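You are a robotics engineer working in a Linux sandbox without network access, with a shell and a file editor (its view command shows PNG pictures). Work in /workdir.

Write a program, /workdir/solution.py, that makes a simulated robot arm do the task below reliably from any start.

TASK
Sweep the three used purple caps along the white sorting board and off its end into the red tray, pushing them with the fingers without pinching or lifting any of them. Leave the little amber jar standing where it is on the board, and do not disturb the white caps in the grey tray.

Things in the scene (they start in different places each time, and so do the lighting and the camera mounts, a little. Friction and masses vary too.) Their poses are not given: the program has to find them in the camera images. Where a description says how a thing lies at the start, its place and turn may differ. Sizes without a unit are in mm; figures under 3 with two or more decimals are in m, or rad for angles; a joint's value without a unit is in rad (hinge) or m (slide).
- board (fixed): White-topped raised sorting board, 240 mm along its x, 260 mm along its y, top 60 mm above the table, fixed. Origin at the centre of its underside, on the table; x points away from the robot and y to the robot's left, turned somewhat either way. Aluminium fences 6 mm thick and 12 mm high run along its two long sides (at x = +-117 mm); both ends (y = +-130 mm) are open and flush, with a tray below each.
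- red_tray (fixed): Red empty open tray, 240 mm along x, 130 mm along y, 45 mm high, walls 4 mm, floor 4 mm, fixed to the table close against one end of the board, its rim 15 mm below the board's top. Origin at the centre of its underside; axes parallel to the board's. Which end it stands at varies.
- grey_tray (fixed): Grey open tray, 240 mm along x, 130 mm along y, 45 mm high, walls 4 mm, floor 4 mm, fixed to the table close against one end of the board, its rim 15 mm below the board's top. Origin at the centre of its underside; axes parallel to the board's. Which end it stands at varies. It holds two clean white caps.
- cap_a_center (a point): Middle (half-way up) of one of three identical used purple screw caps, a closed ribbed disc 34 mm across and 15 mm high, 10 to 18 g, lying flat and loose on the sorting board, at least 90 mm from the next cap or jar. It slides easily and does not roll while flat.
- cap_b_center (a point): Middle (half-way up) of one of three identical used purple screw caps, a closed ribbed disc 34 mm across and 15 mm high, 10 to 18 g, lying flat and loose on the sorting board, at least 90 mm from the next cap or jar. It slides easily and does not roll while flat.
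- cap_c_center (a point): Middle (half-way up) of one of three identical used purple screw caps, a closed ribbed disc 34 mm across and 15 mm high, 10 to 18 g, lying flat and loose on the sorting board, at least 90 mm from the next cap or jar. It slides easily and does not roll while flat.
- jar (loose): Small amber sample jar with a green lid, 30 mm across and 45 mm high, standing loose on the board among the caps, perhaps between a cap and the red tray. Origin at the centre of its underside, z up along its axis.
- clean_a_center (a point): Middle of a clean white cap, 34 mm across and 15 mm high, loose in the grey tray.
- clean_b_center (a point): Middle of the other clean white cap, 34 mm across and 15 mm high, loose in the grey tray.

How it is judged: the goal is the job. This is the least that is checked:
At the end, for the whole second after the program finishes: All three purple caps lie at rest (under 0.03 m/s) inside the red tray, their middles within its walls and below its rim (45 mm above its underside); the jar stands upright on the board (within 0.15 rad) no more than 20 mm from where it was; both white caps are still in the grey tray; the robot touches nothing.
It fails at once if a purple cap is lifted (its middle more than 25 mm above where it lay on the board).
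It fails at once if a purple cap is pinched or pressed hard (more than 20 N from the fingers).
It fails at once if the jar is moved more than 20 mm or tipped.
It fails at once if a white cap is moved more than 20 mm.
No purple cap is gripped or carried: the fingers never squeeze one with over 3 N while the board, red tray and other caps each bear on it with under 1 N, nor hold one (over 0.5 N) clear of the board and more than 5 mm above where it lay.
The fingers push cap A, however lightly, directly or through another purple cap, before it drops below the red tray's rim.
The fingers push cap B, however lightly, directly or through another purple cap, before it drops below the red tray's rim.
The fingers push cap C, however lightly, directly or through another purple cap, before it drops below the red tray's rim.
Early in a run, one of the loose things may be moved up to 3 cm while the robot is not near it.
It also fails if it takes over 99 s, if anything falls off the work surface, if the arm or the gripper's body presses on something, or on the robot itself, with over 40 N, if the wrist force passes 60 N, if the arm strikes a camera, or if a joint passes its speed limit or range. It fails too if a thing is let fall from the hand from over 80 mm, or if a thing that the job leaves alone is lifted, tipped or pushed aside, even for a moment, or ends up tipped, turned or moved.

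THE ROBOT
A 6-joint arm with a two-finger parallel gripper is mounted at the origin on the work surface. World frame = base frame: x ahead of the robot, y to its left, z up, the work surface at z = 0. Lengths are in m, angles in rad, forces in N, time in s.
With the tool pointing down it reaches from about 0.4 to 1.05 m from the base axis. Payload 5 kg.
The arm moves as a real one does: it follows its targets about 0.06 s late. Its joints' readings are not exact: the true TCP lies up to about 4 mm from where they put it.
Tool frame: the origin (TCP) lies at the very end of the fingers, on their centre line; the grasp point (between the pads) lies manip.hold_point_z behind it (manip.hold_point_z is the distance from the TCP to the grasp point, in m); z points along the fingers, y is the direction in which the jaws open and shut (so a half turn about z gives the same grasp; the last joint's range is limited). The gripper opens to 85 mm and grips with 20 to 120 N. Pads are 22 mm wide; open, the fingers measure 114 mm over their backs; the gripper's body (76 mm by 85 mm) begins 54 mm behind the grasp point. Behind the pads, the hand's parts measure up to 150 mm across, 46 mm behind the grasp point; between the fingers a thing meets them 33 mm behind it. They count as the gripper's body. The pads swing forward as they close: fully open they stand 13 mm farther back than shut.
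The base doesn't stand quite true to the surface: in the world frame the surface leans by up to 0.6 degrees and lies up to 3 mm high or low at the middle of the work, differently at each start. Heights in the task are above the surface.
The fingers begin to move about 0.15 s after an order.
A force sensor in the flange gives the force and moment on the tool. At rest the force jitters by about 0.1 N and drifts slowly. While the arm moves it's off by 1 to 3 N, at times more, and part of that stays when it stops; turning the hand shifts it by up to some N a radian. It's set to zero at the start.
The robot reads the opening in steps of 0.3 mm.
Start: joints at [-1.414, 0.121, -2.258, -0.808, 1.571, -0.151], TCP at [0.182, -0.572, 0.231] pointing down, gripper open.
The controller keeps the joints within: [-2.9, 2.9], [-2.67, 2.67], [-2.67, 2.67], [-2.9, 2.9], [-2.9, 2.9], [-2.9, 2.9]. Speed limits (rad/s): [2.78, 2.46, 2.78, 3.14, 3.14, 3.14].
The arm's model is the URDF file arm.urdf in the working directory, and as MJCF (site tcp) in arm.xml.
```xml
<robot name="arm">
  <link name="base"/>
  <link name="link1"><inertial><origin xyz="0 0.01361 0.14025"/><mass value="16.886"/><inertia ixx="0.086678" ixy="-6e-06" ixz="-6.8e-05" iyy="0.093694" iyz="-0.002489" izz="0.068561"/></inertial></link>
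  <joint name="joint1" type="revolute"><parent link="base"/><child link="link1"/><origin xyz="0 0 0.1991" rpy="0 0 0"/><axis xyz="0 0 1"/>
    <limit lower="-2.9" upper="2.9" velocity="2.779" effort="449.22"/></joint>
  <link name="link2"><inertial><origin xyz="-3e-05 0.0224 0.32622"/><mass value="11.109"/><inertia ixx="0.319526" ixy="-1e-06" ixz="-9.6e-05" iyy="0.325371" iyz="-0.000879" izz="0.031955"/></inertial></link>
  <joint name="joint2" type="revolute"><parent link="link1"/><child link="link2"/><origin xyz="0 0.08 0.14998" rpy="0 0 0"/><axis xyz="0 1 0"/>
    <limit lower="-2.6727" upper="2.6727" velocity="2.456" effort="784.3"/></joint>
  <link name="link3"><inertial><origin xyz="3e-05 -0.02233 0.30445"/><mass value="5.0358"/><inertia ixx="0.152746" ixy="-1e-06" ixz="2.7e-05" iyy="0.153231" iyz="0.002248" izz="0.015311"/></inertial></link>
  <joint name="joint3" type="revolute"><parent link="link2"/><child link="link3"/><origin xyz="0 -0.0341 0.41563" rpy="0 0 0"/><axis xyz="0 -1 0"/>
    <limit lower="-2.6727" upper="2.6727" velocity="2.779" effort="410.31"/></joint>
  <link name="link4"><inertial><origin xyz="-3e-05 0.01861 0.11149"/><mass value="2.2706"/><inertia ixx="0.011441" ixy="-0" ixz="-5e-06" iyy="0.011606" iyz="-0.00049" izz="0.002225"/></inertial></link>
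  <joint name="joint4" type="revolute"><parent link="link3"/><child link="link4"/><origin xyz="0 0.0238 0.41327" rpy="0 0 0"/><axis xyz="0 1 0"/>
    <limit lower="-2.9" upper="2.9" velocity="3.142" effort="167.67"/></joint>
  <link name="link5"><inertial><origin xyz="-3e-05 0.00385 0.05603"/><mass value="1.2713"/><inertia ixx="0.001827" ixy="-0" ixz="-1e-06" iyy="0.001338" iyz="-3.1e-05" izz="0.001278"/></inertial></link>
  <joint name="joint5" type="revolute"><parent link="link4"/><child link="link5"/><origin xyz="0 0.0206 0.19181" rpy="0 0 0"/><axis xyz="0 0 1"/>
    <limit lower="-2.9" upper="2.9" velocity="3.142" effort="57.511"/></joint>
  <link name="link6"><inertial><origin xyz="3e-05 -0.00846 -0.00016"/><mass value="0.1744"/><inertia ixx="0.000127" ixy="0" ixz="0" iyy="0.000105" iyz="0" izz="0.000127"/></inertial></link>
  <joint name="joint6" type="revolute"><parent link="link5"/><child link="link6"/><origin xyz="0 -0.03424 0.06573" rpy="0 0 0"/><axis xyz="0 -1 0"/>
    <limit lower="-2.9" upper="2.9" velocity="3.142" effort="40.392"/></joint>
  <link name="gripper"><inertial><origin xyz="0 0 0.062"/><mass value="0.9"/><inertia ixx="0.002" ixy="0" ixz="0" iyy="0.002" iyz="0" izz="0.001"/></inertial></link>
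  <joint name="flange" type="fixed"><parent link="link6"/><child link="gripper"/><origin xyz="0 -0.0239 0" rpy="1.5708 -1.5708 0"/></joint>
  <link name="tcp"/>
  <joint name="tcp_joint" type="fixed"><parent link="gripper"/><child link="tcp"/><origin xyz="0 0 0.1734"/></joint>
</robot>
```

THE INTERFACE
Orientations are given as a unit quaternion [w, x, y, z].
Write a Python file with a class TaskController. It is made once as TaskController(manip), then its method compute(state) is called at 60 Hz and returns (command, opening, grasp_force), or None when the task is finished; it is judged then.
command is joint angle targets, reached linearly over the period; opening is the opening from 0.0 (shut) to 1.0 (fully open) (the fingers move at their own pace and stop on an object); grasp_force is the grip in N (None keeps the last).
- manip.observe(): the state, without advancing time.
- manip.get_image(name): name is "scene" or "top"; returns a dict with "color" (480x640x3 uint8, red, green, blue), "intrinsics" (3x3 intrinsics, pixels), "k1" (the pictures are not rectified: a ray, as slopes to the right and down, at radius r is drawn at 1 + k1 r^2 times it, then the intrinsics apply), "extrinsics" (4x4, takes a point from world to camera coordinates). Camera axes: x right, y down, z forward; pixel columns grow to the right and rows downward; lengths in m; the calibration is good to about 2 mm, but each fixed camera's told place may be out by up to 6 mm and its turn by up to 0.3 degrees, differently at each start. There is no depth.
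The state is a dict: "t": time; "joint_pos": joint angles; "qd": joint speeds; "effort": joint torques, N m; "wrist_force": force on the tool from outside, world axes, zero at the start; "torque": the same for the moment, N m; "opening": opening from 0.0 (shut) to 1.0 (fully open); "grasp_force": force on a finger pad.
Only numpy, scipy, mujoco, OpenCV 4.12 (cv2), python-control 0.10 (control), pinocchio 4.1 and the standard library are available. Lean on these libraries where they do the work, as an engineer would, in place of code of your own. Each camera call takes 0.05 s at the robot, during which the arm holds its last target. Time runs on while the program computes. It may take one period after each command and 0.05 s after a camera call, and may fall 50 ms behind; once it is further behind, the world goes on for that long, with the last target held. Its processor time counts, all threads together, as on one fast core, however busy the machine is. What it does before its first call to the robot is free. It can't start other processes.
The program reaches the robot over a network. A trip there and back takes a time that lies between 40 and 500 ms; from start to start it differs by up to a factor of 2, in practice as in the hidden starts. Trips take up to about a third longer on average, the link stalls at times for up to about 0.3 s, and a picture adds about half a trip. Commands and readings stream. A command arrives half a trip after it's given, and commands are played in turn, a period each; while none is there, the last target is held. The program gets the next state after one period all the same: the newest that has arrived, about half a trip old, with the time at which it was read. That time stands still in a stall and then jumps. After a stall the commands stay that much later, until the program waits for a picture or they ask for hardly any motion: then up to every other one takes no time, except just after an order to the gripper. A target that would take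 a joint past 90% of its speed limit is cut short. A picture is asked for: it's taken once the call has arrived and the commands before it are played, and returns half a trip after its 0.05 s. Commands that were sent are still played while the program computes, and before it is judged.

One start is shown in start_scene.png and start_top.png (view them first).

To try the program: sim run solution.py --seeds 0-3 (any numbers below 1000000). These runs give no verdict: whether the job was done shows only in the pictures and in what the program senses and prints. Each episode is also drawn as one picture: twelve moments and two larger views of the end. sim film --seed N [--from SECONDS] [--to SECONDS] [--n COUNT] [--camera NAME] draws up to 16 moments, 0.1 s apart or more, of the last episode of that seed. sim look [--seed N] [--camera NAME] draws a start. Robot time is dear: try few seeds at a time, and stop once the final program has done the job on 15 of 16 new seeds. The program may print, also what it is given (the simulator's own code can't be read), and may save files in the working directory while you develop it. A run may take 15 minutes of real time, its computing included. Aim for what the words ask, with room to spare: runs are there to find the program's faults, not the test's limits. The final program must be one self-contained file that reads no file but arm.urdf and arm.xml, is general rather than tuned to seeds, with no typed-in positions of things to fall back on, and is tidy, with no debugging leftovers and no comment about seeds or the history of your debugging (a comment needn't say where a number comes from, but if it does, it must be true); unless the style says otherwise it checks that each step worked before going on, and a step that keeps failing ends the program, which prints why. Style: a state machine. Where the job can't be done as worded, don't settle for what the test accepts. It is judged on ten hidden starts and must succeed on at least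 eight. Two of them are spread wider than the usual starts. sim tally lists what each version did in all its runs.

View /workdir/start_scene.png

View /workdir/start_top.png

```bash
cd /workdir; ls -la; cat arm.xml; sim --help; sim run --help; nproc
```

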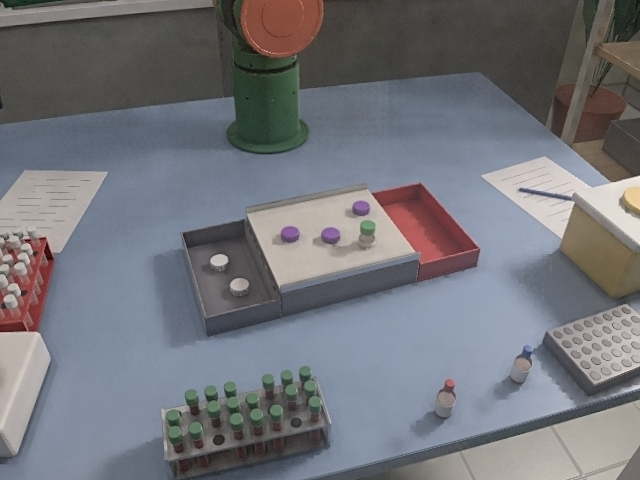

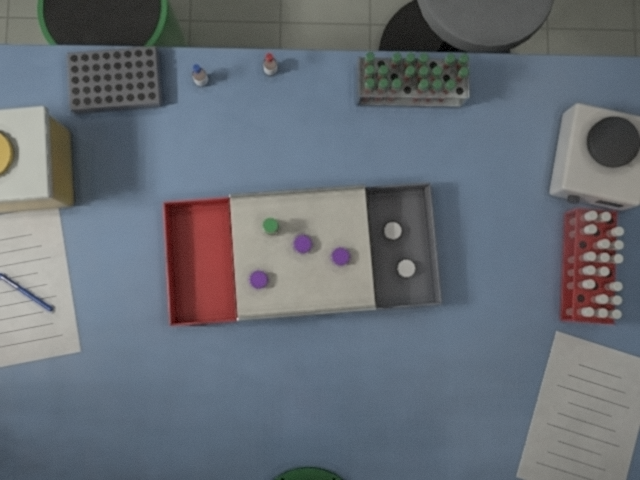

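```text
total 772
drwxr-xr-x  3 agent agent   4096 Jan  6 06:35 .
drwxr-xr-x 23 root  root    4096 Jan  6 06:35 ..
-rw-r--r--  1 agent agent   3063 Jan  1  1970 arm.urdf
-rw-r--r--  1 agent agent   2095 Jan  1  1970 arm.xml
drwxr-xr-x  2 agent agent   4096 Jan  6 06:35 pics
-rw-r--r--  1 agent agent 396011 Jan  1  1970 start_scene.png
-rw-r--r--  1 agent agent 370834 Jan  1  1970 start_top.png
<mujoco model="arm">
  <compiler angle="radian" eulerseq="XYZ"/>
  <worldbody>
    <body name="link1" pos="0 0 0.1991" euler="0 0 0">
      <joint name="joint1" axis="0 0 1" range="-2.9 2.9" armature="20.9"/>
      <inertial pos="0 0.01361 0.14025" mass="16.886" fullinertia="0.086678 0.093694 0.068561 -6e-06 -6.8e-05 -0.002489"/>
      <body name="link2" pos="0 0.08 0.14998" euler="0 0 0">
        <joint name="joint2" axis="0 1 0" range="-2.6727 2.6727" armature="64"/>
        <inertial pos="-3e-05 0.0224 0.32622" mass="11.109" fullinertia="0.319526 0.325371 0.031955 -1e-06 -9.6e-05 -0.000879"/>
        <body name="link3" pos="0 -0.0341 0.41563" euler="0 0 0">
          <joint name="joint3" axis="0 -1 0" range="-2.6727 2.6727" armature="19.4"/>
          <inertial pos="3e-05 -0.02233 0.30445" mass="5.0358" fullinertia="0.152746 0.153231 0.015311 -1e-06 2.7e-05 0.002248"/>
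          <body name="link4" pos="0 0.0238 0.41327" euler="0 0 0">
            <joint name="joint4" axis="0 1 0" range="-2.9 2.9" armature="2.44"/>
            <inertial pos="-3e-05 0.01861 0.11149" mass="2.2706" fullinertia="0.011441 0.011606 0.002225 -0 -5e-06 -0.00049"/>
            <body name="link5" pos="0 0.0206 0.19181" euler="0 0 0">
              <joint name="joint5" axis="0 0 1" range="-2.9 2.9" armature="0.493"/>
              <inertial pos="-3e-05 0.00385 0.05603" mass="1.2713" fullinertia="0.001827 0.001338 0.001278 -0 -1e-06 -3.1e-05"/>
              <body name="link6" pos="0 -0.03424 0.06573" euler="0 0 0">
                <joint name="joint6" axis="0 -1 0" range="-2.9 2.9" armature="0.334"/>
                <inertial pos="3e-05 -0.00846 -0.00016" mass="0.1744" fullinertia="0.000127 0.000105 0.000127 0 0 0"/>
                <body name="gripper" pos="0 -0.0239 0" euler="1.5708 -1.5708 0">
                  <inertial pos="0 0 0.062" mass="0.9" diaginertia="0.002 0.002 0.001"/>
                  <site name="tcp" pos="0 0 0.1734"/>
                </body>
              </body>
            </body>
          </body>
        </body>
      </body>
    </body>
  </worldbody>
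</mujoco>usage: sim [-h] {run,look,film,tally} ...

positional arguments:
  {run,look,film,tally}

options:
  -h, --help            show this help message and exit
usage: sim run [-h] [--seeds SEEDS] [--film] program

positional arguments:
  program

options:
  -h, --help     show this help message and exit
  --seeds SEEDS
  --film
4
```

```bash
cd /workdir; sim look --help; sim film --help; for s in 0 1 2 3 4 5 6 7 8 9 10 11; do sim look --seed $s --camera top; done; ls pics; sim tally
```

```text
usage: sim look [-h] [--seed SEED] [--camera CAMERA]

options:
  -h, --help       show this help message and exit
  --seed SEED
  --camera CAMERA
usage: sim film [-h] [--seed SEED] [--from START] [--to STOP] [--n N]
                [--camera CAMERA]

options:
  -h, --help       show this help message and exit
  --seed SEED
  --from START
  --to STOP
  --n N
  --camera CAMERA
picture: /workdir/pics/look_1.png
picture: /workdir/pics/look_2.png
picture: /workdir/pics/look_3.png
picture: /workdir/pics/look_4.png
picture: /workdir/pics/look_5.png
picture: /workdir/pics/look_6.png
picture: /workdir/pics/look_7.png
picture: /workdir/pics/look_8.png
picture: /workdir/pics/look_9.png
picture: /workdir/pics/look_10.png
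picture: /workdir/pics/look_11.png
picture: /workdir/pics/look_12.png
look_1.png
look_10.png
look_11.png
look_12.png
look_2.png
look_3.png
look_4.png
look_5.png
look_6.png
look_7.png
look_8.png
look_9.png
no runs yet
```

```bash
cd /workdir; for s in 0 1 2 3 4 5 6 7 8 9 10 11; do sim look --seed $s --camera scene >/dev/null; done; python -c "
import cv2,numpy as np
im=[cv2.imread(f'pics/look_{i}.png') for i in range(1,25)]
print(im[0].shape)
for n,k in(('t',0),('s',12)):
  cv2.imwrite(f'/tmp/m{n}.png',np.vstack([np.hstack(im[k+i*3:k+i*3+3]) for i in range(4)]))
"
```

View /tmp/mt.png

View /tmp/ms.png

```text
(480, 640, 3)
```

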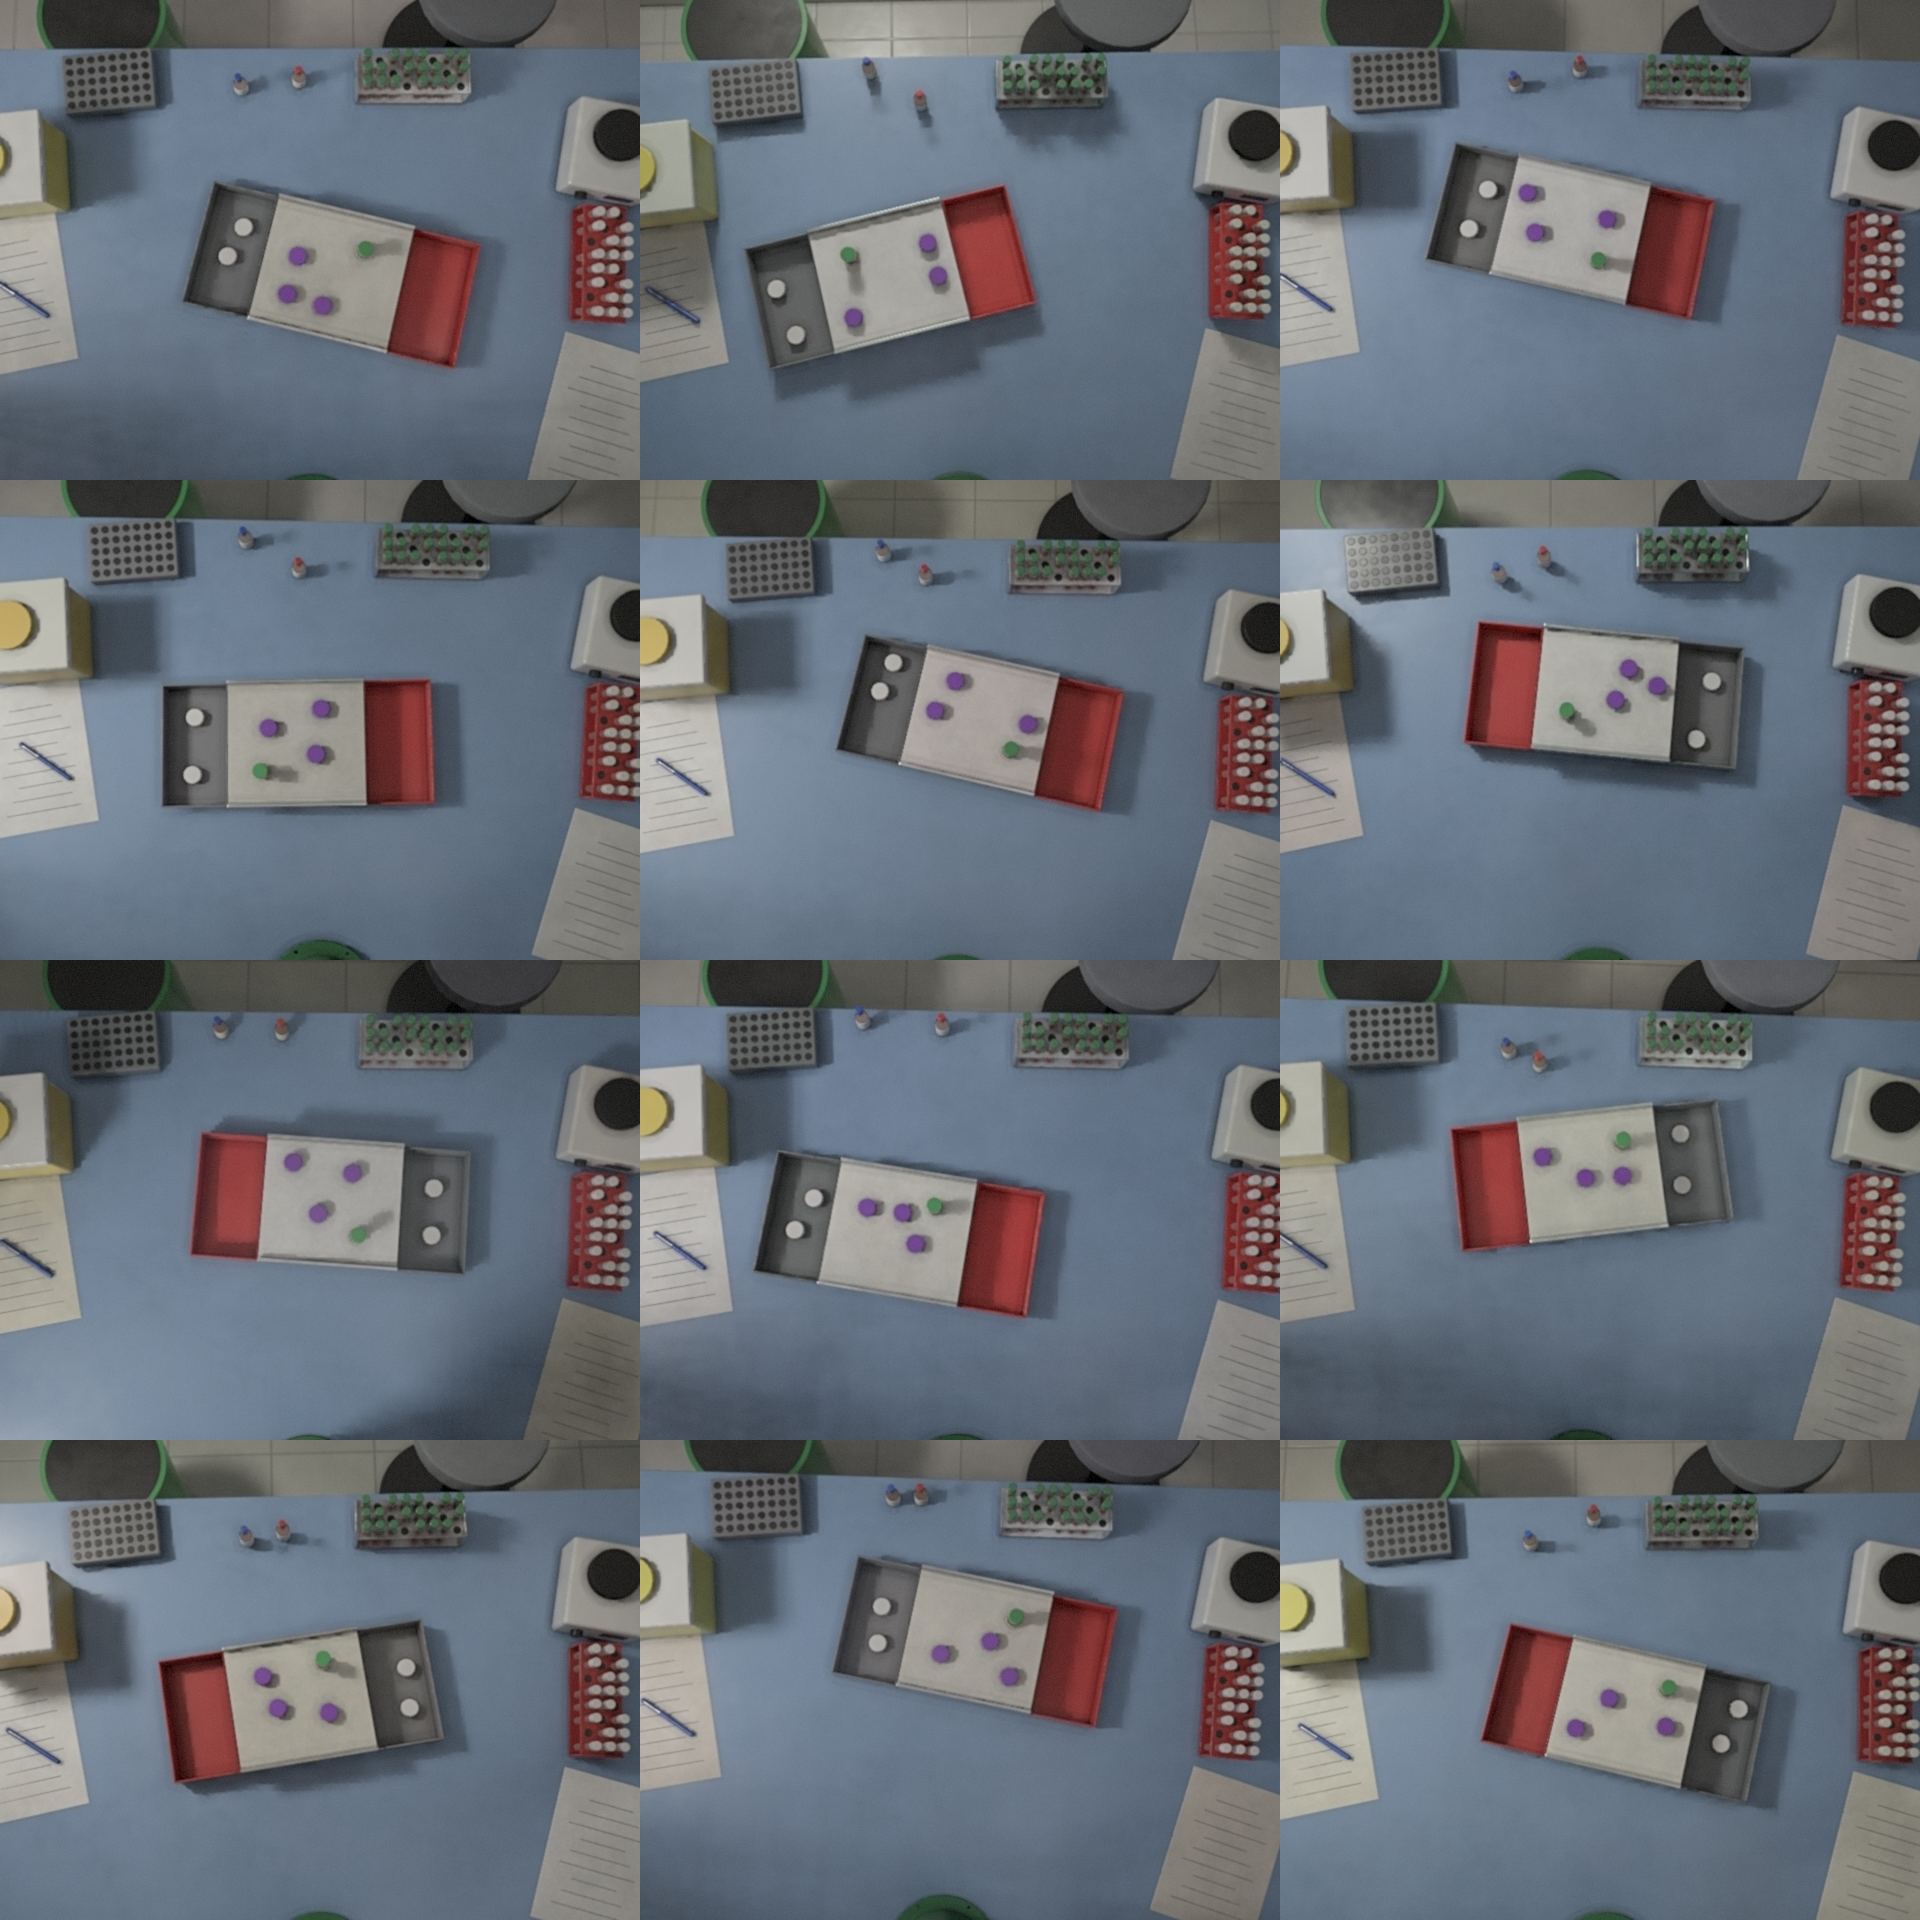

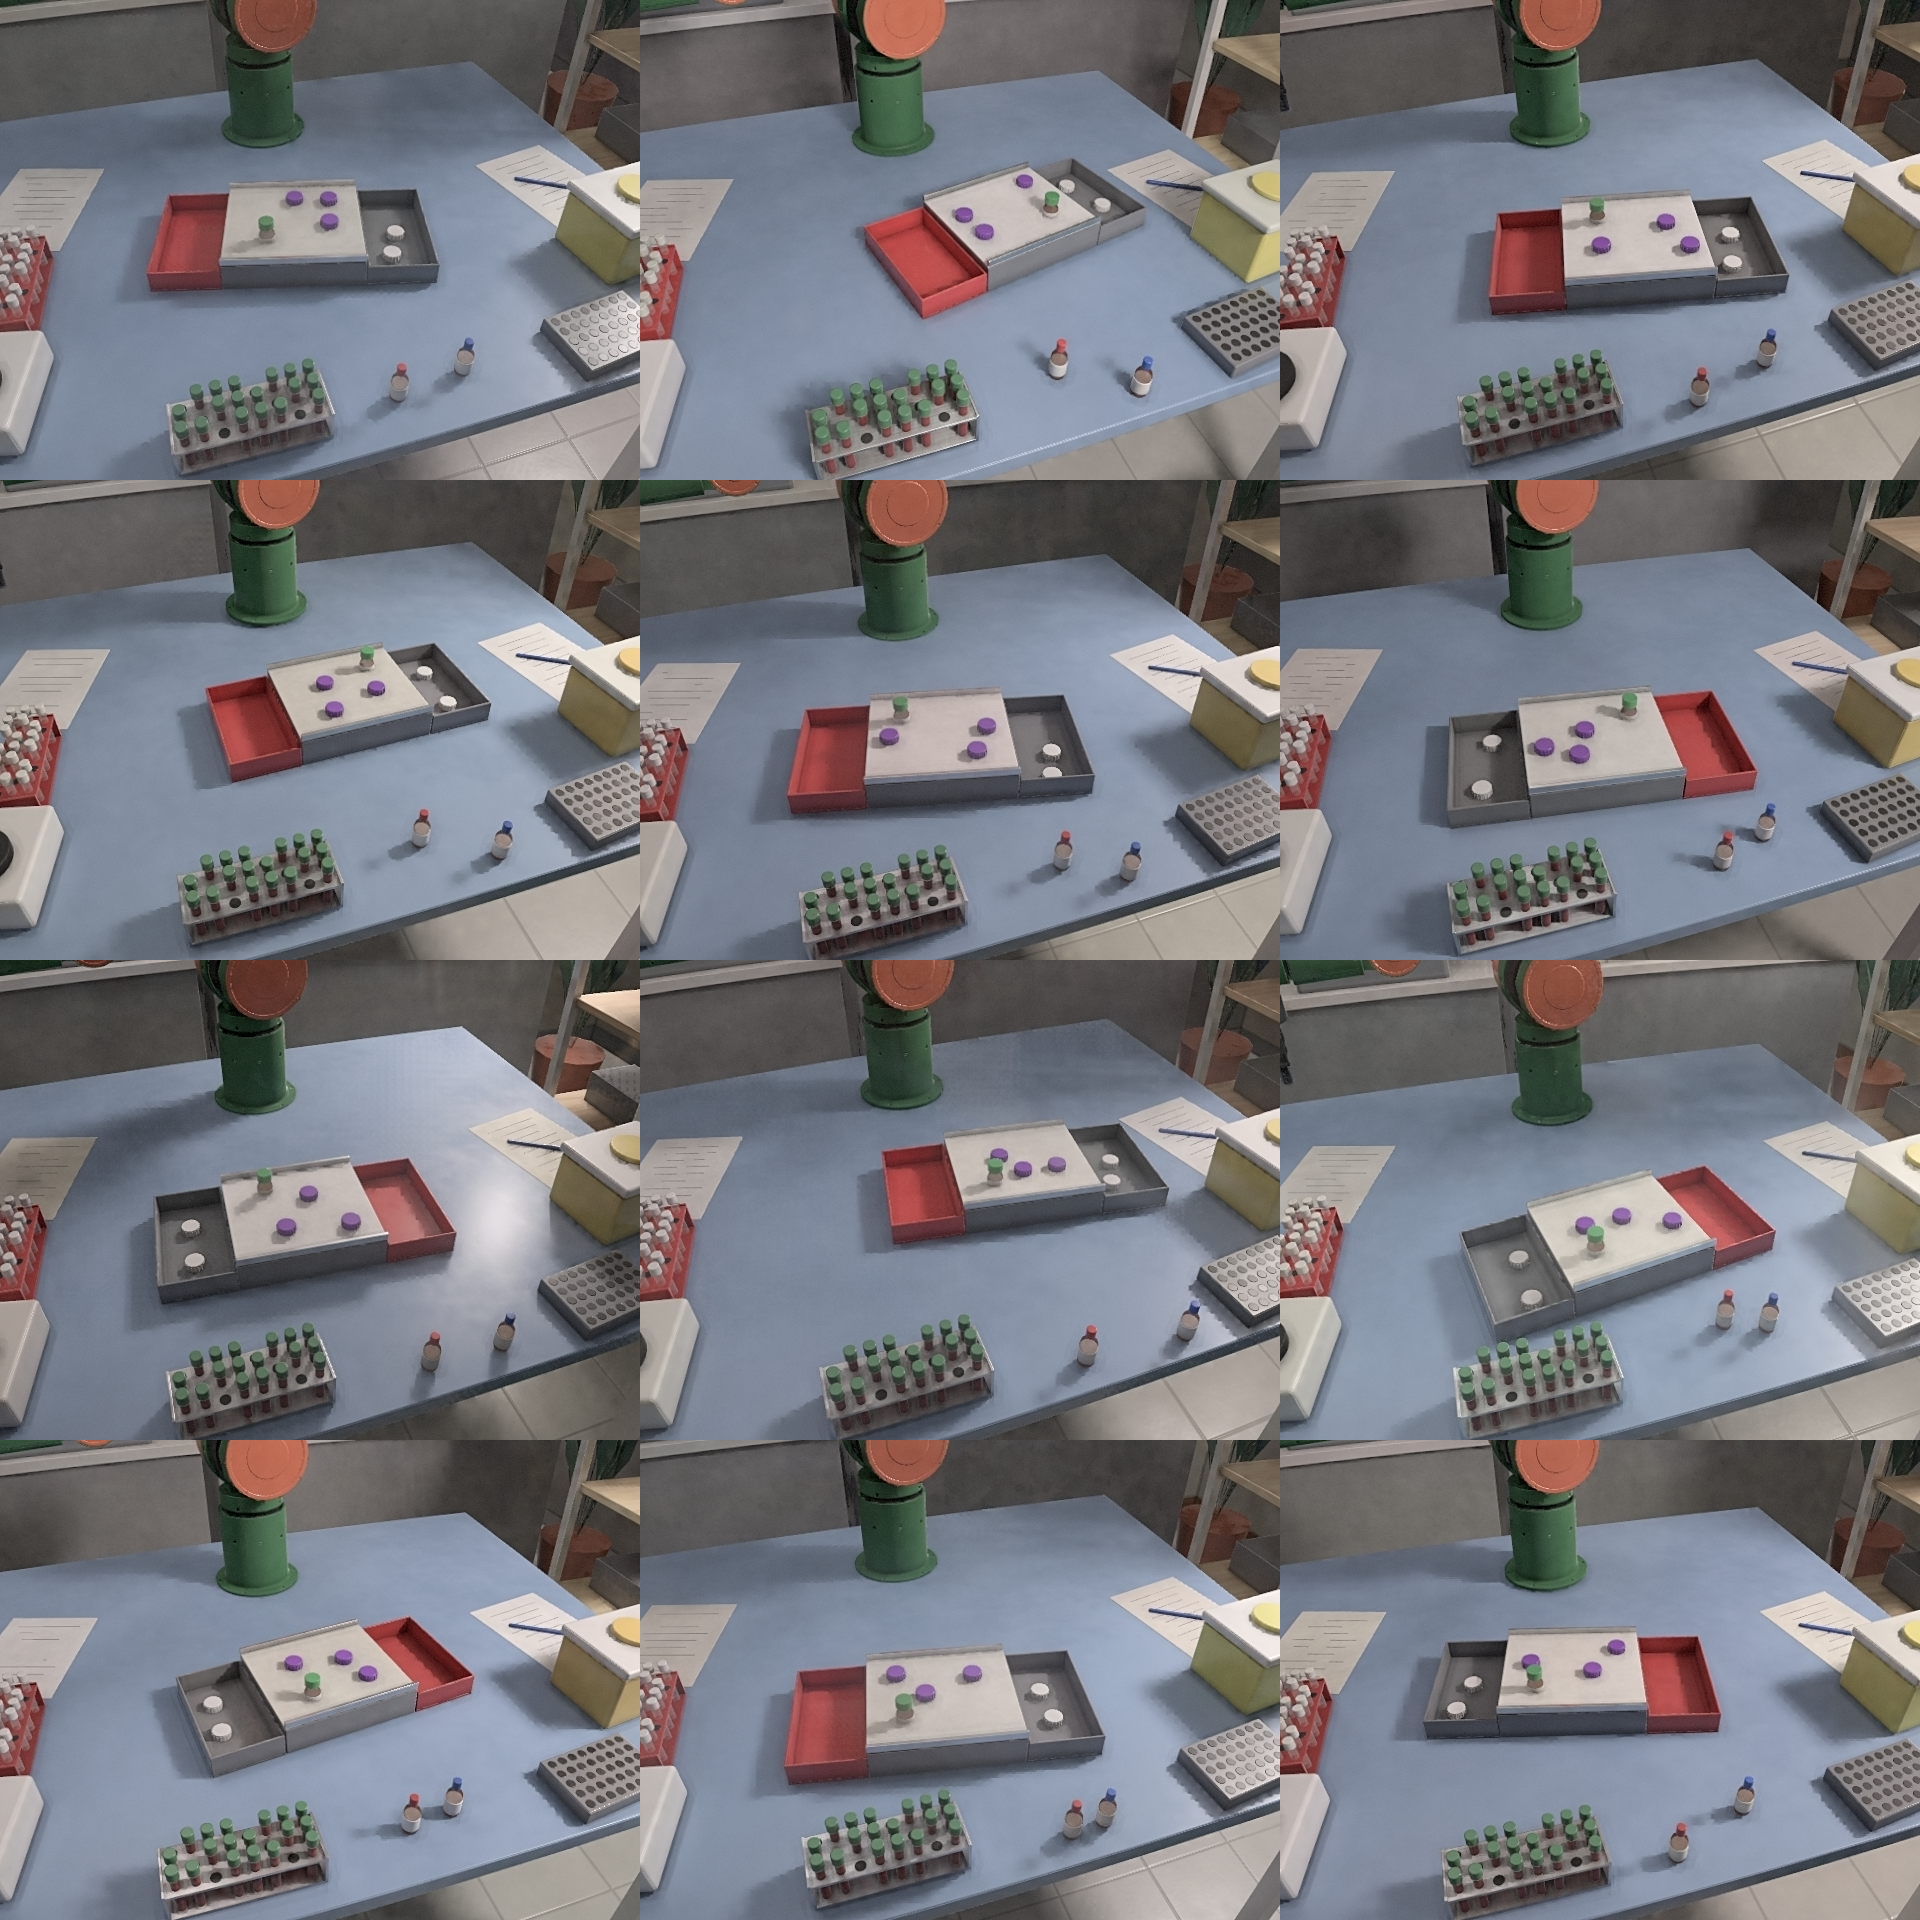

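```bash
cd /workdir; mkdir -p dev; cat > dev/cap.py <<'E'
import numpy as np, pickle, time, os
class TaskController:
    def __init__(s,m):
        s.m=m; s.n=0
    def compute(s,st):
        s.n+=1
        if s.n==1:
            s.q=np.array(st['joint_pos']); print(st, s.m.hold_point_z, [a for a in dir(s.m) if a[0]!='_'])
            t0=st['t']; d={}
            for c in('top','scene'):
                d[c]=s.m.get_image(c); print(c,s.m.observe()['t'])
                E=np.array(d[c]['extrinsics']); print(np.round(-E[:3,:3].T@E[:3,3],3),np.round(E[2,:3],3),np.array(d[c]['intrinsics']).ravel(),d[c]['k1'],list(d[c]))
            pickle.dump(d,open('/workdir/dev/d%d.pkl'%(int(d['top']['color'].sum())%100000),'wb'))
        if s.n>3: return None
        return s.q,1.0,None
E
sim run dev/cap.py --seeds 0-3; ls dev
```

```text
seed 0: ran (2.74 s)
  peaks (forces smoothed over 0.04 s; joint_speed as a share of its limit): {'wrist_N': 0.03, 'joint_speed': 0.0}
  printed:
    {'t': 0.0, 'joint_pos': array([-1.41410027,  0.12126903, -2.25810683, -0.8082553 ,  1.57080002,
           -0.1511034 ]), 'qd': array([ 0.00125587, -0.00063581, -0.00239996, -0.00068422, -0.00169556,
           -0.00019274]), 'effort': array([-9.96380998e-02, -5.20250671e+01,  3.98683922e+01, -9.97988570e+00,
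           -6.63106604e-03,  1.12710634e-02]), 'wrist_force': array([0., 0., 0.]), 'torque': array([-5.82390398e-05, -8.19441896e-04,  4.95688925e-04]), 'grasp_force': 0.0, 'opening': 1.0007728337236534} 0.0187 ['PlanningError', 'get_image', 'hold_point_z', 'observe']
    top 0.425
    [ 0.405 -0.012  1.206] [ 0.114  0.003 -0.993] [615.53065654   0.         315.72877078   0.         615.53065654
     246.68533371   0.           0.           1.        ] -0.007923336197232312 ['color', 'intrinsics', 'k1', 'extrinsics']
    scene 1.0167
    [ 1.325 -0.242  0.743] [-0.744  0.23  -0.627] [571.78639573   0.         321.740774     0.         571.78639573
     230.79274102   0.           0.           1.        ] -0.08078954869087794 ['color', 'intrinsics', 'k1', 'extrinsics']
seed 1: ran (3.29 s)
  peaks (forces smoothed over 0.04 s; joint_speed as a share of its limit): {'wrist_N': 0.03, 'joint_speed': 0.0}
  printed:
    {'t': 0.0, 'joint_pos': array([-1.41410291,  0.12127372, -2.25810239, -0.80825838,  1.57079984,
           -0.15109942]), 'qd': array([-0.00036307,  0.00047647, -0.00194642,  0.00028072,  0.00264224,
            0.00199551]), 'effort': array([ 3.54803322e-01, -4.02924257e+01,  3.97357137e+01, -9.96952796e+00,
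            3.35140015e-02,  2.62383669e-02]), 'wrist_force': array([0., 0., 0.]), 'torque': array([0.0094978 , 0.0063315 , 0.00357887]), 'grasp_force': 0.0, 'opening': 1.0007728337236534} 0.0187 ['PlanningError', 'get_image', 'hold_point_z', 'observe']
    top 0.5667
    [0.398 0.006 1.225] [ 0.115  0.    -0.993] [615.53065654   0.         315.72877078   0.         615.53065654
     246.68533371   0.           0.           1.        ] -0.007923336197232312 ['color', 'intrinsics', 'k1', 'extrinsics']
    scene 1.3583
    [ 1.334 -0.259  0.697] [-0.758  0.257 -0.599] [571.78639573   0.         321.740774     0.         571.78639573
     230.79274102   0.           0.           1.        ] -0.08078954869087794 ['color', 'intrinsics', 'k1', 'extrinsics']
seed 2: ran (2.66 s)
  peaks (forces smoothed over 0.04 s; joint_speed as a share of its limit): {'wrist_N': 0.02, 'joint_speed': 0.0}
  printed:
    {'t': 0.0, 'joint_pos': array([-1.41409533,  0.12127191, -2.25867512, -0.80800424,  1.57079904,
           -0.15109788]), 'qd': array([-0.00077218, -0.00088311,  0.00155048,  0.00048222,  0.00142685,
           -0.00195333]), 'effort': array([-2.06276769e-01, -4.00172383e+01,  3.19942676e+01, -8.38278230e+00,
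           -6.15546222e-03, -2.03079956e-02]), 'wrist_force': array([0., 0., 0.]), 'torque': array([-0.0001458 ,  0.00137982,  0.00104052]), 'grasp_force': 0.0, 'opening': 1.0007728337236534} 0.0187 ['PlanningError', 'get_image', 'hold_point_z', 'observe']
    top 0.3833
    [0.397 0.013 1.229] [ 0.121 -0.018 -0.993] [615.53065654   0.         315.72877078   0.         615.53065654
     246.68533371   0.           0.           1.        ] -0.007923336197232312 ['color', 'intrinsics', 'k1', 'extrinsics']
    scene 0.9583
    [ 1.343 -0.237  0.727] [-0.751  0.213 -0.624] [571.78639573   0.         321.740774     0.         571.78639573
     230.79274102   0.           0.           1.        ] -0.08078954869087794 ['color', 'intrinsics', 'k1', 'extrinsics']
seed 3: ran (2.68 s)
  peaks (forces smoothed over 0.04 s; joint_speed as a share of its limit): {'wrist_N': 0.03, 'joint_speed': 0.0}
  printed:
    {'t': 0.0, 'joint_pos': array([-1.41409468,  0.12127144, -2.25810996, -0.80825662,  1.5708036 ,
           -0.15109999]), 'qd': array([-0.00115481,  0.0011283 ,  0.00015011,  0.00036387, -0.00049151,
           -0.00111235]), 'effort': array([-4.30975131e-01, -5.23905618e+01,  3.97530740e+01, -9.94480782e+00,
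           -4.15229015e-04, -4.02448735e-03]), 'wrist_force': array([0., 0., 0.]), 'torque': array([-0.00747709,  0.00117112,  0.00569997]), 'grasp_force': 0.0, 'opening': 1.0007728337236534} 0.0187 ['PlanningError', 'get_image', 'hold_point_z', 'observe']
    top 0.4
    [0.4   0.002 1.227] [ 0.099  0.013 -0.995] [615.53065654   0.         315.72877078   0.         615.53065654
     246.68533371   0.           0.           1.        ] -0.007923336197232312 ['color', 'intrinsics', 'k1', 'extrinsics']
    scene 0.9917
    [ 1.336 -0.249  0.734] [-0.742  0.223 -0.632] [571.78639573   0.         321.740774     0.         571.78639573
     230.79274102   0.           0.           1.        ] -0.08078954869087794 ['color', 'intrinsics', 'k1', 'extrinsics']
seed 0 drawn, picture: /workdir/pics/film_4_0.png
seed 1 drawn, picture: /workdir/pics/film_4_1.png
seed 2 drawn, picture: /workdir/pics/film_4_2.png
seed 3 drawn, picture: /workdir/pics/film_4_3.png
4 run
cap.py
d18155.pkl
d21615.pkl
d63999.pkl
d9758.pkl
```

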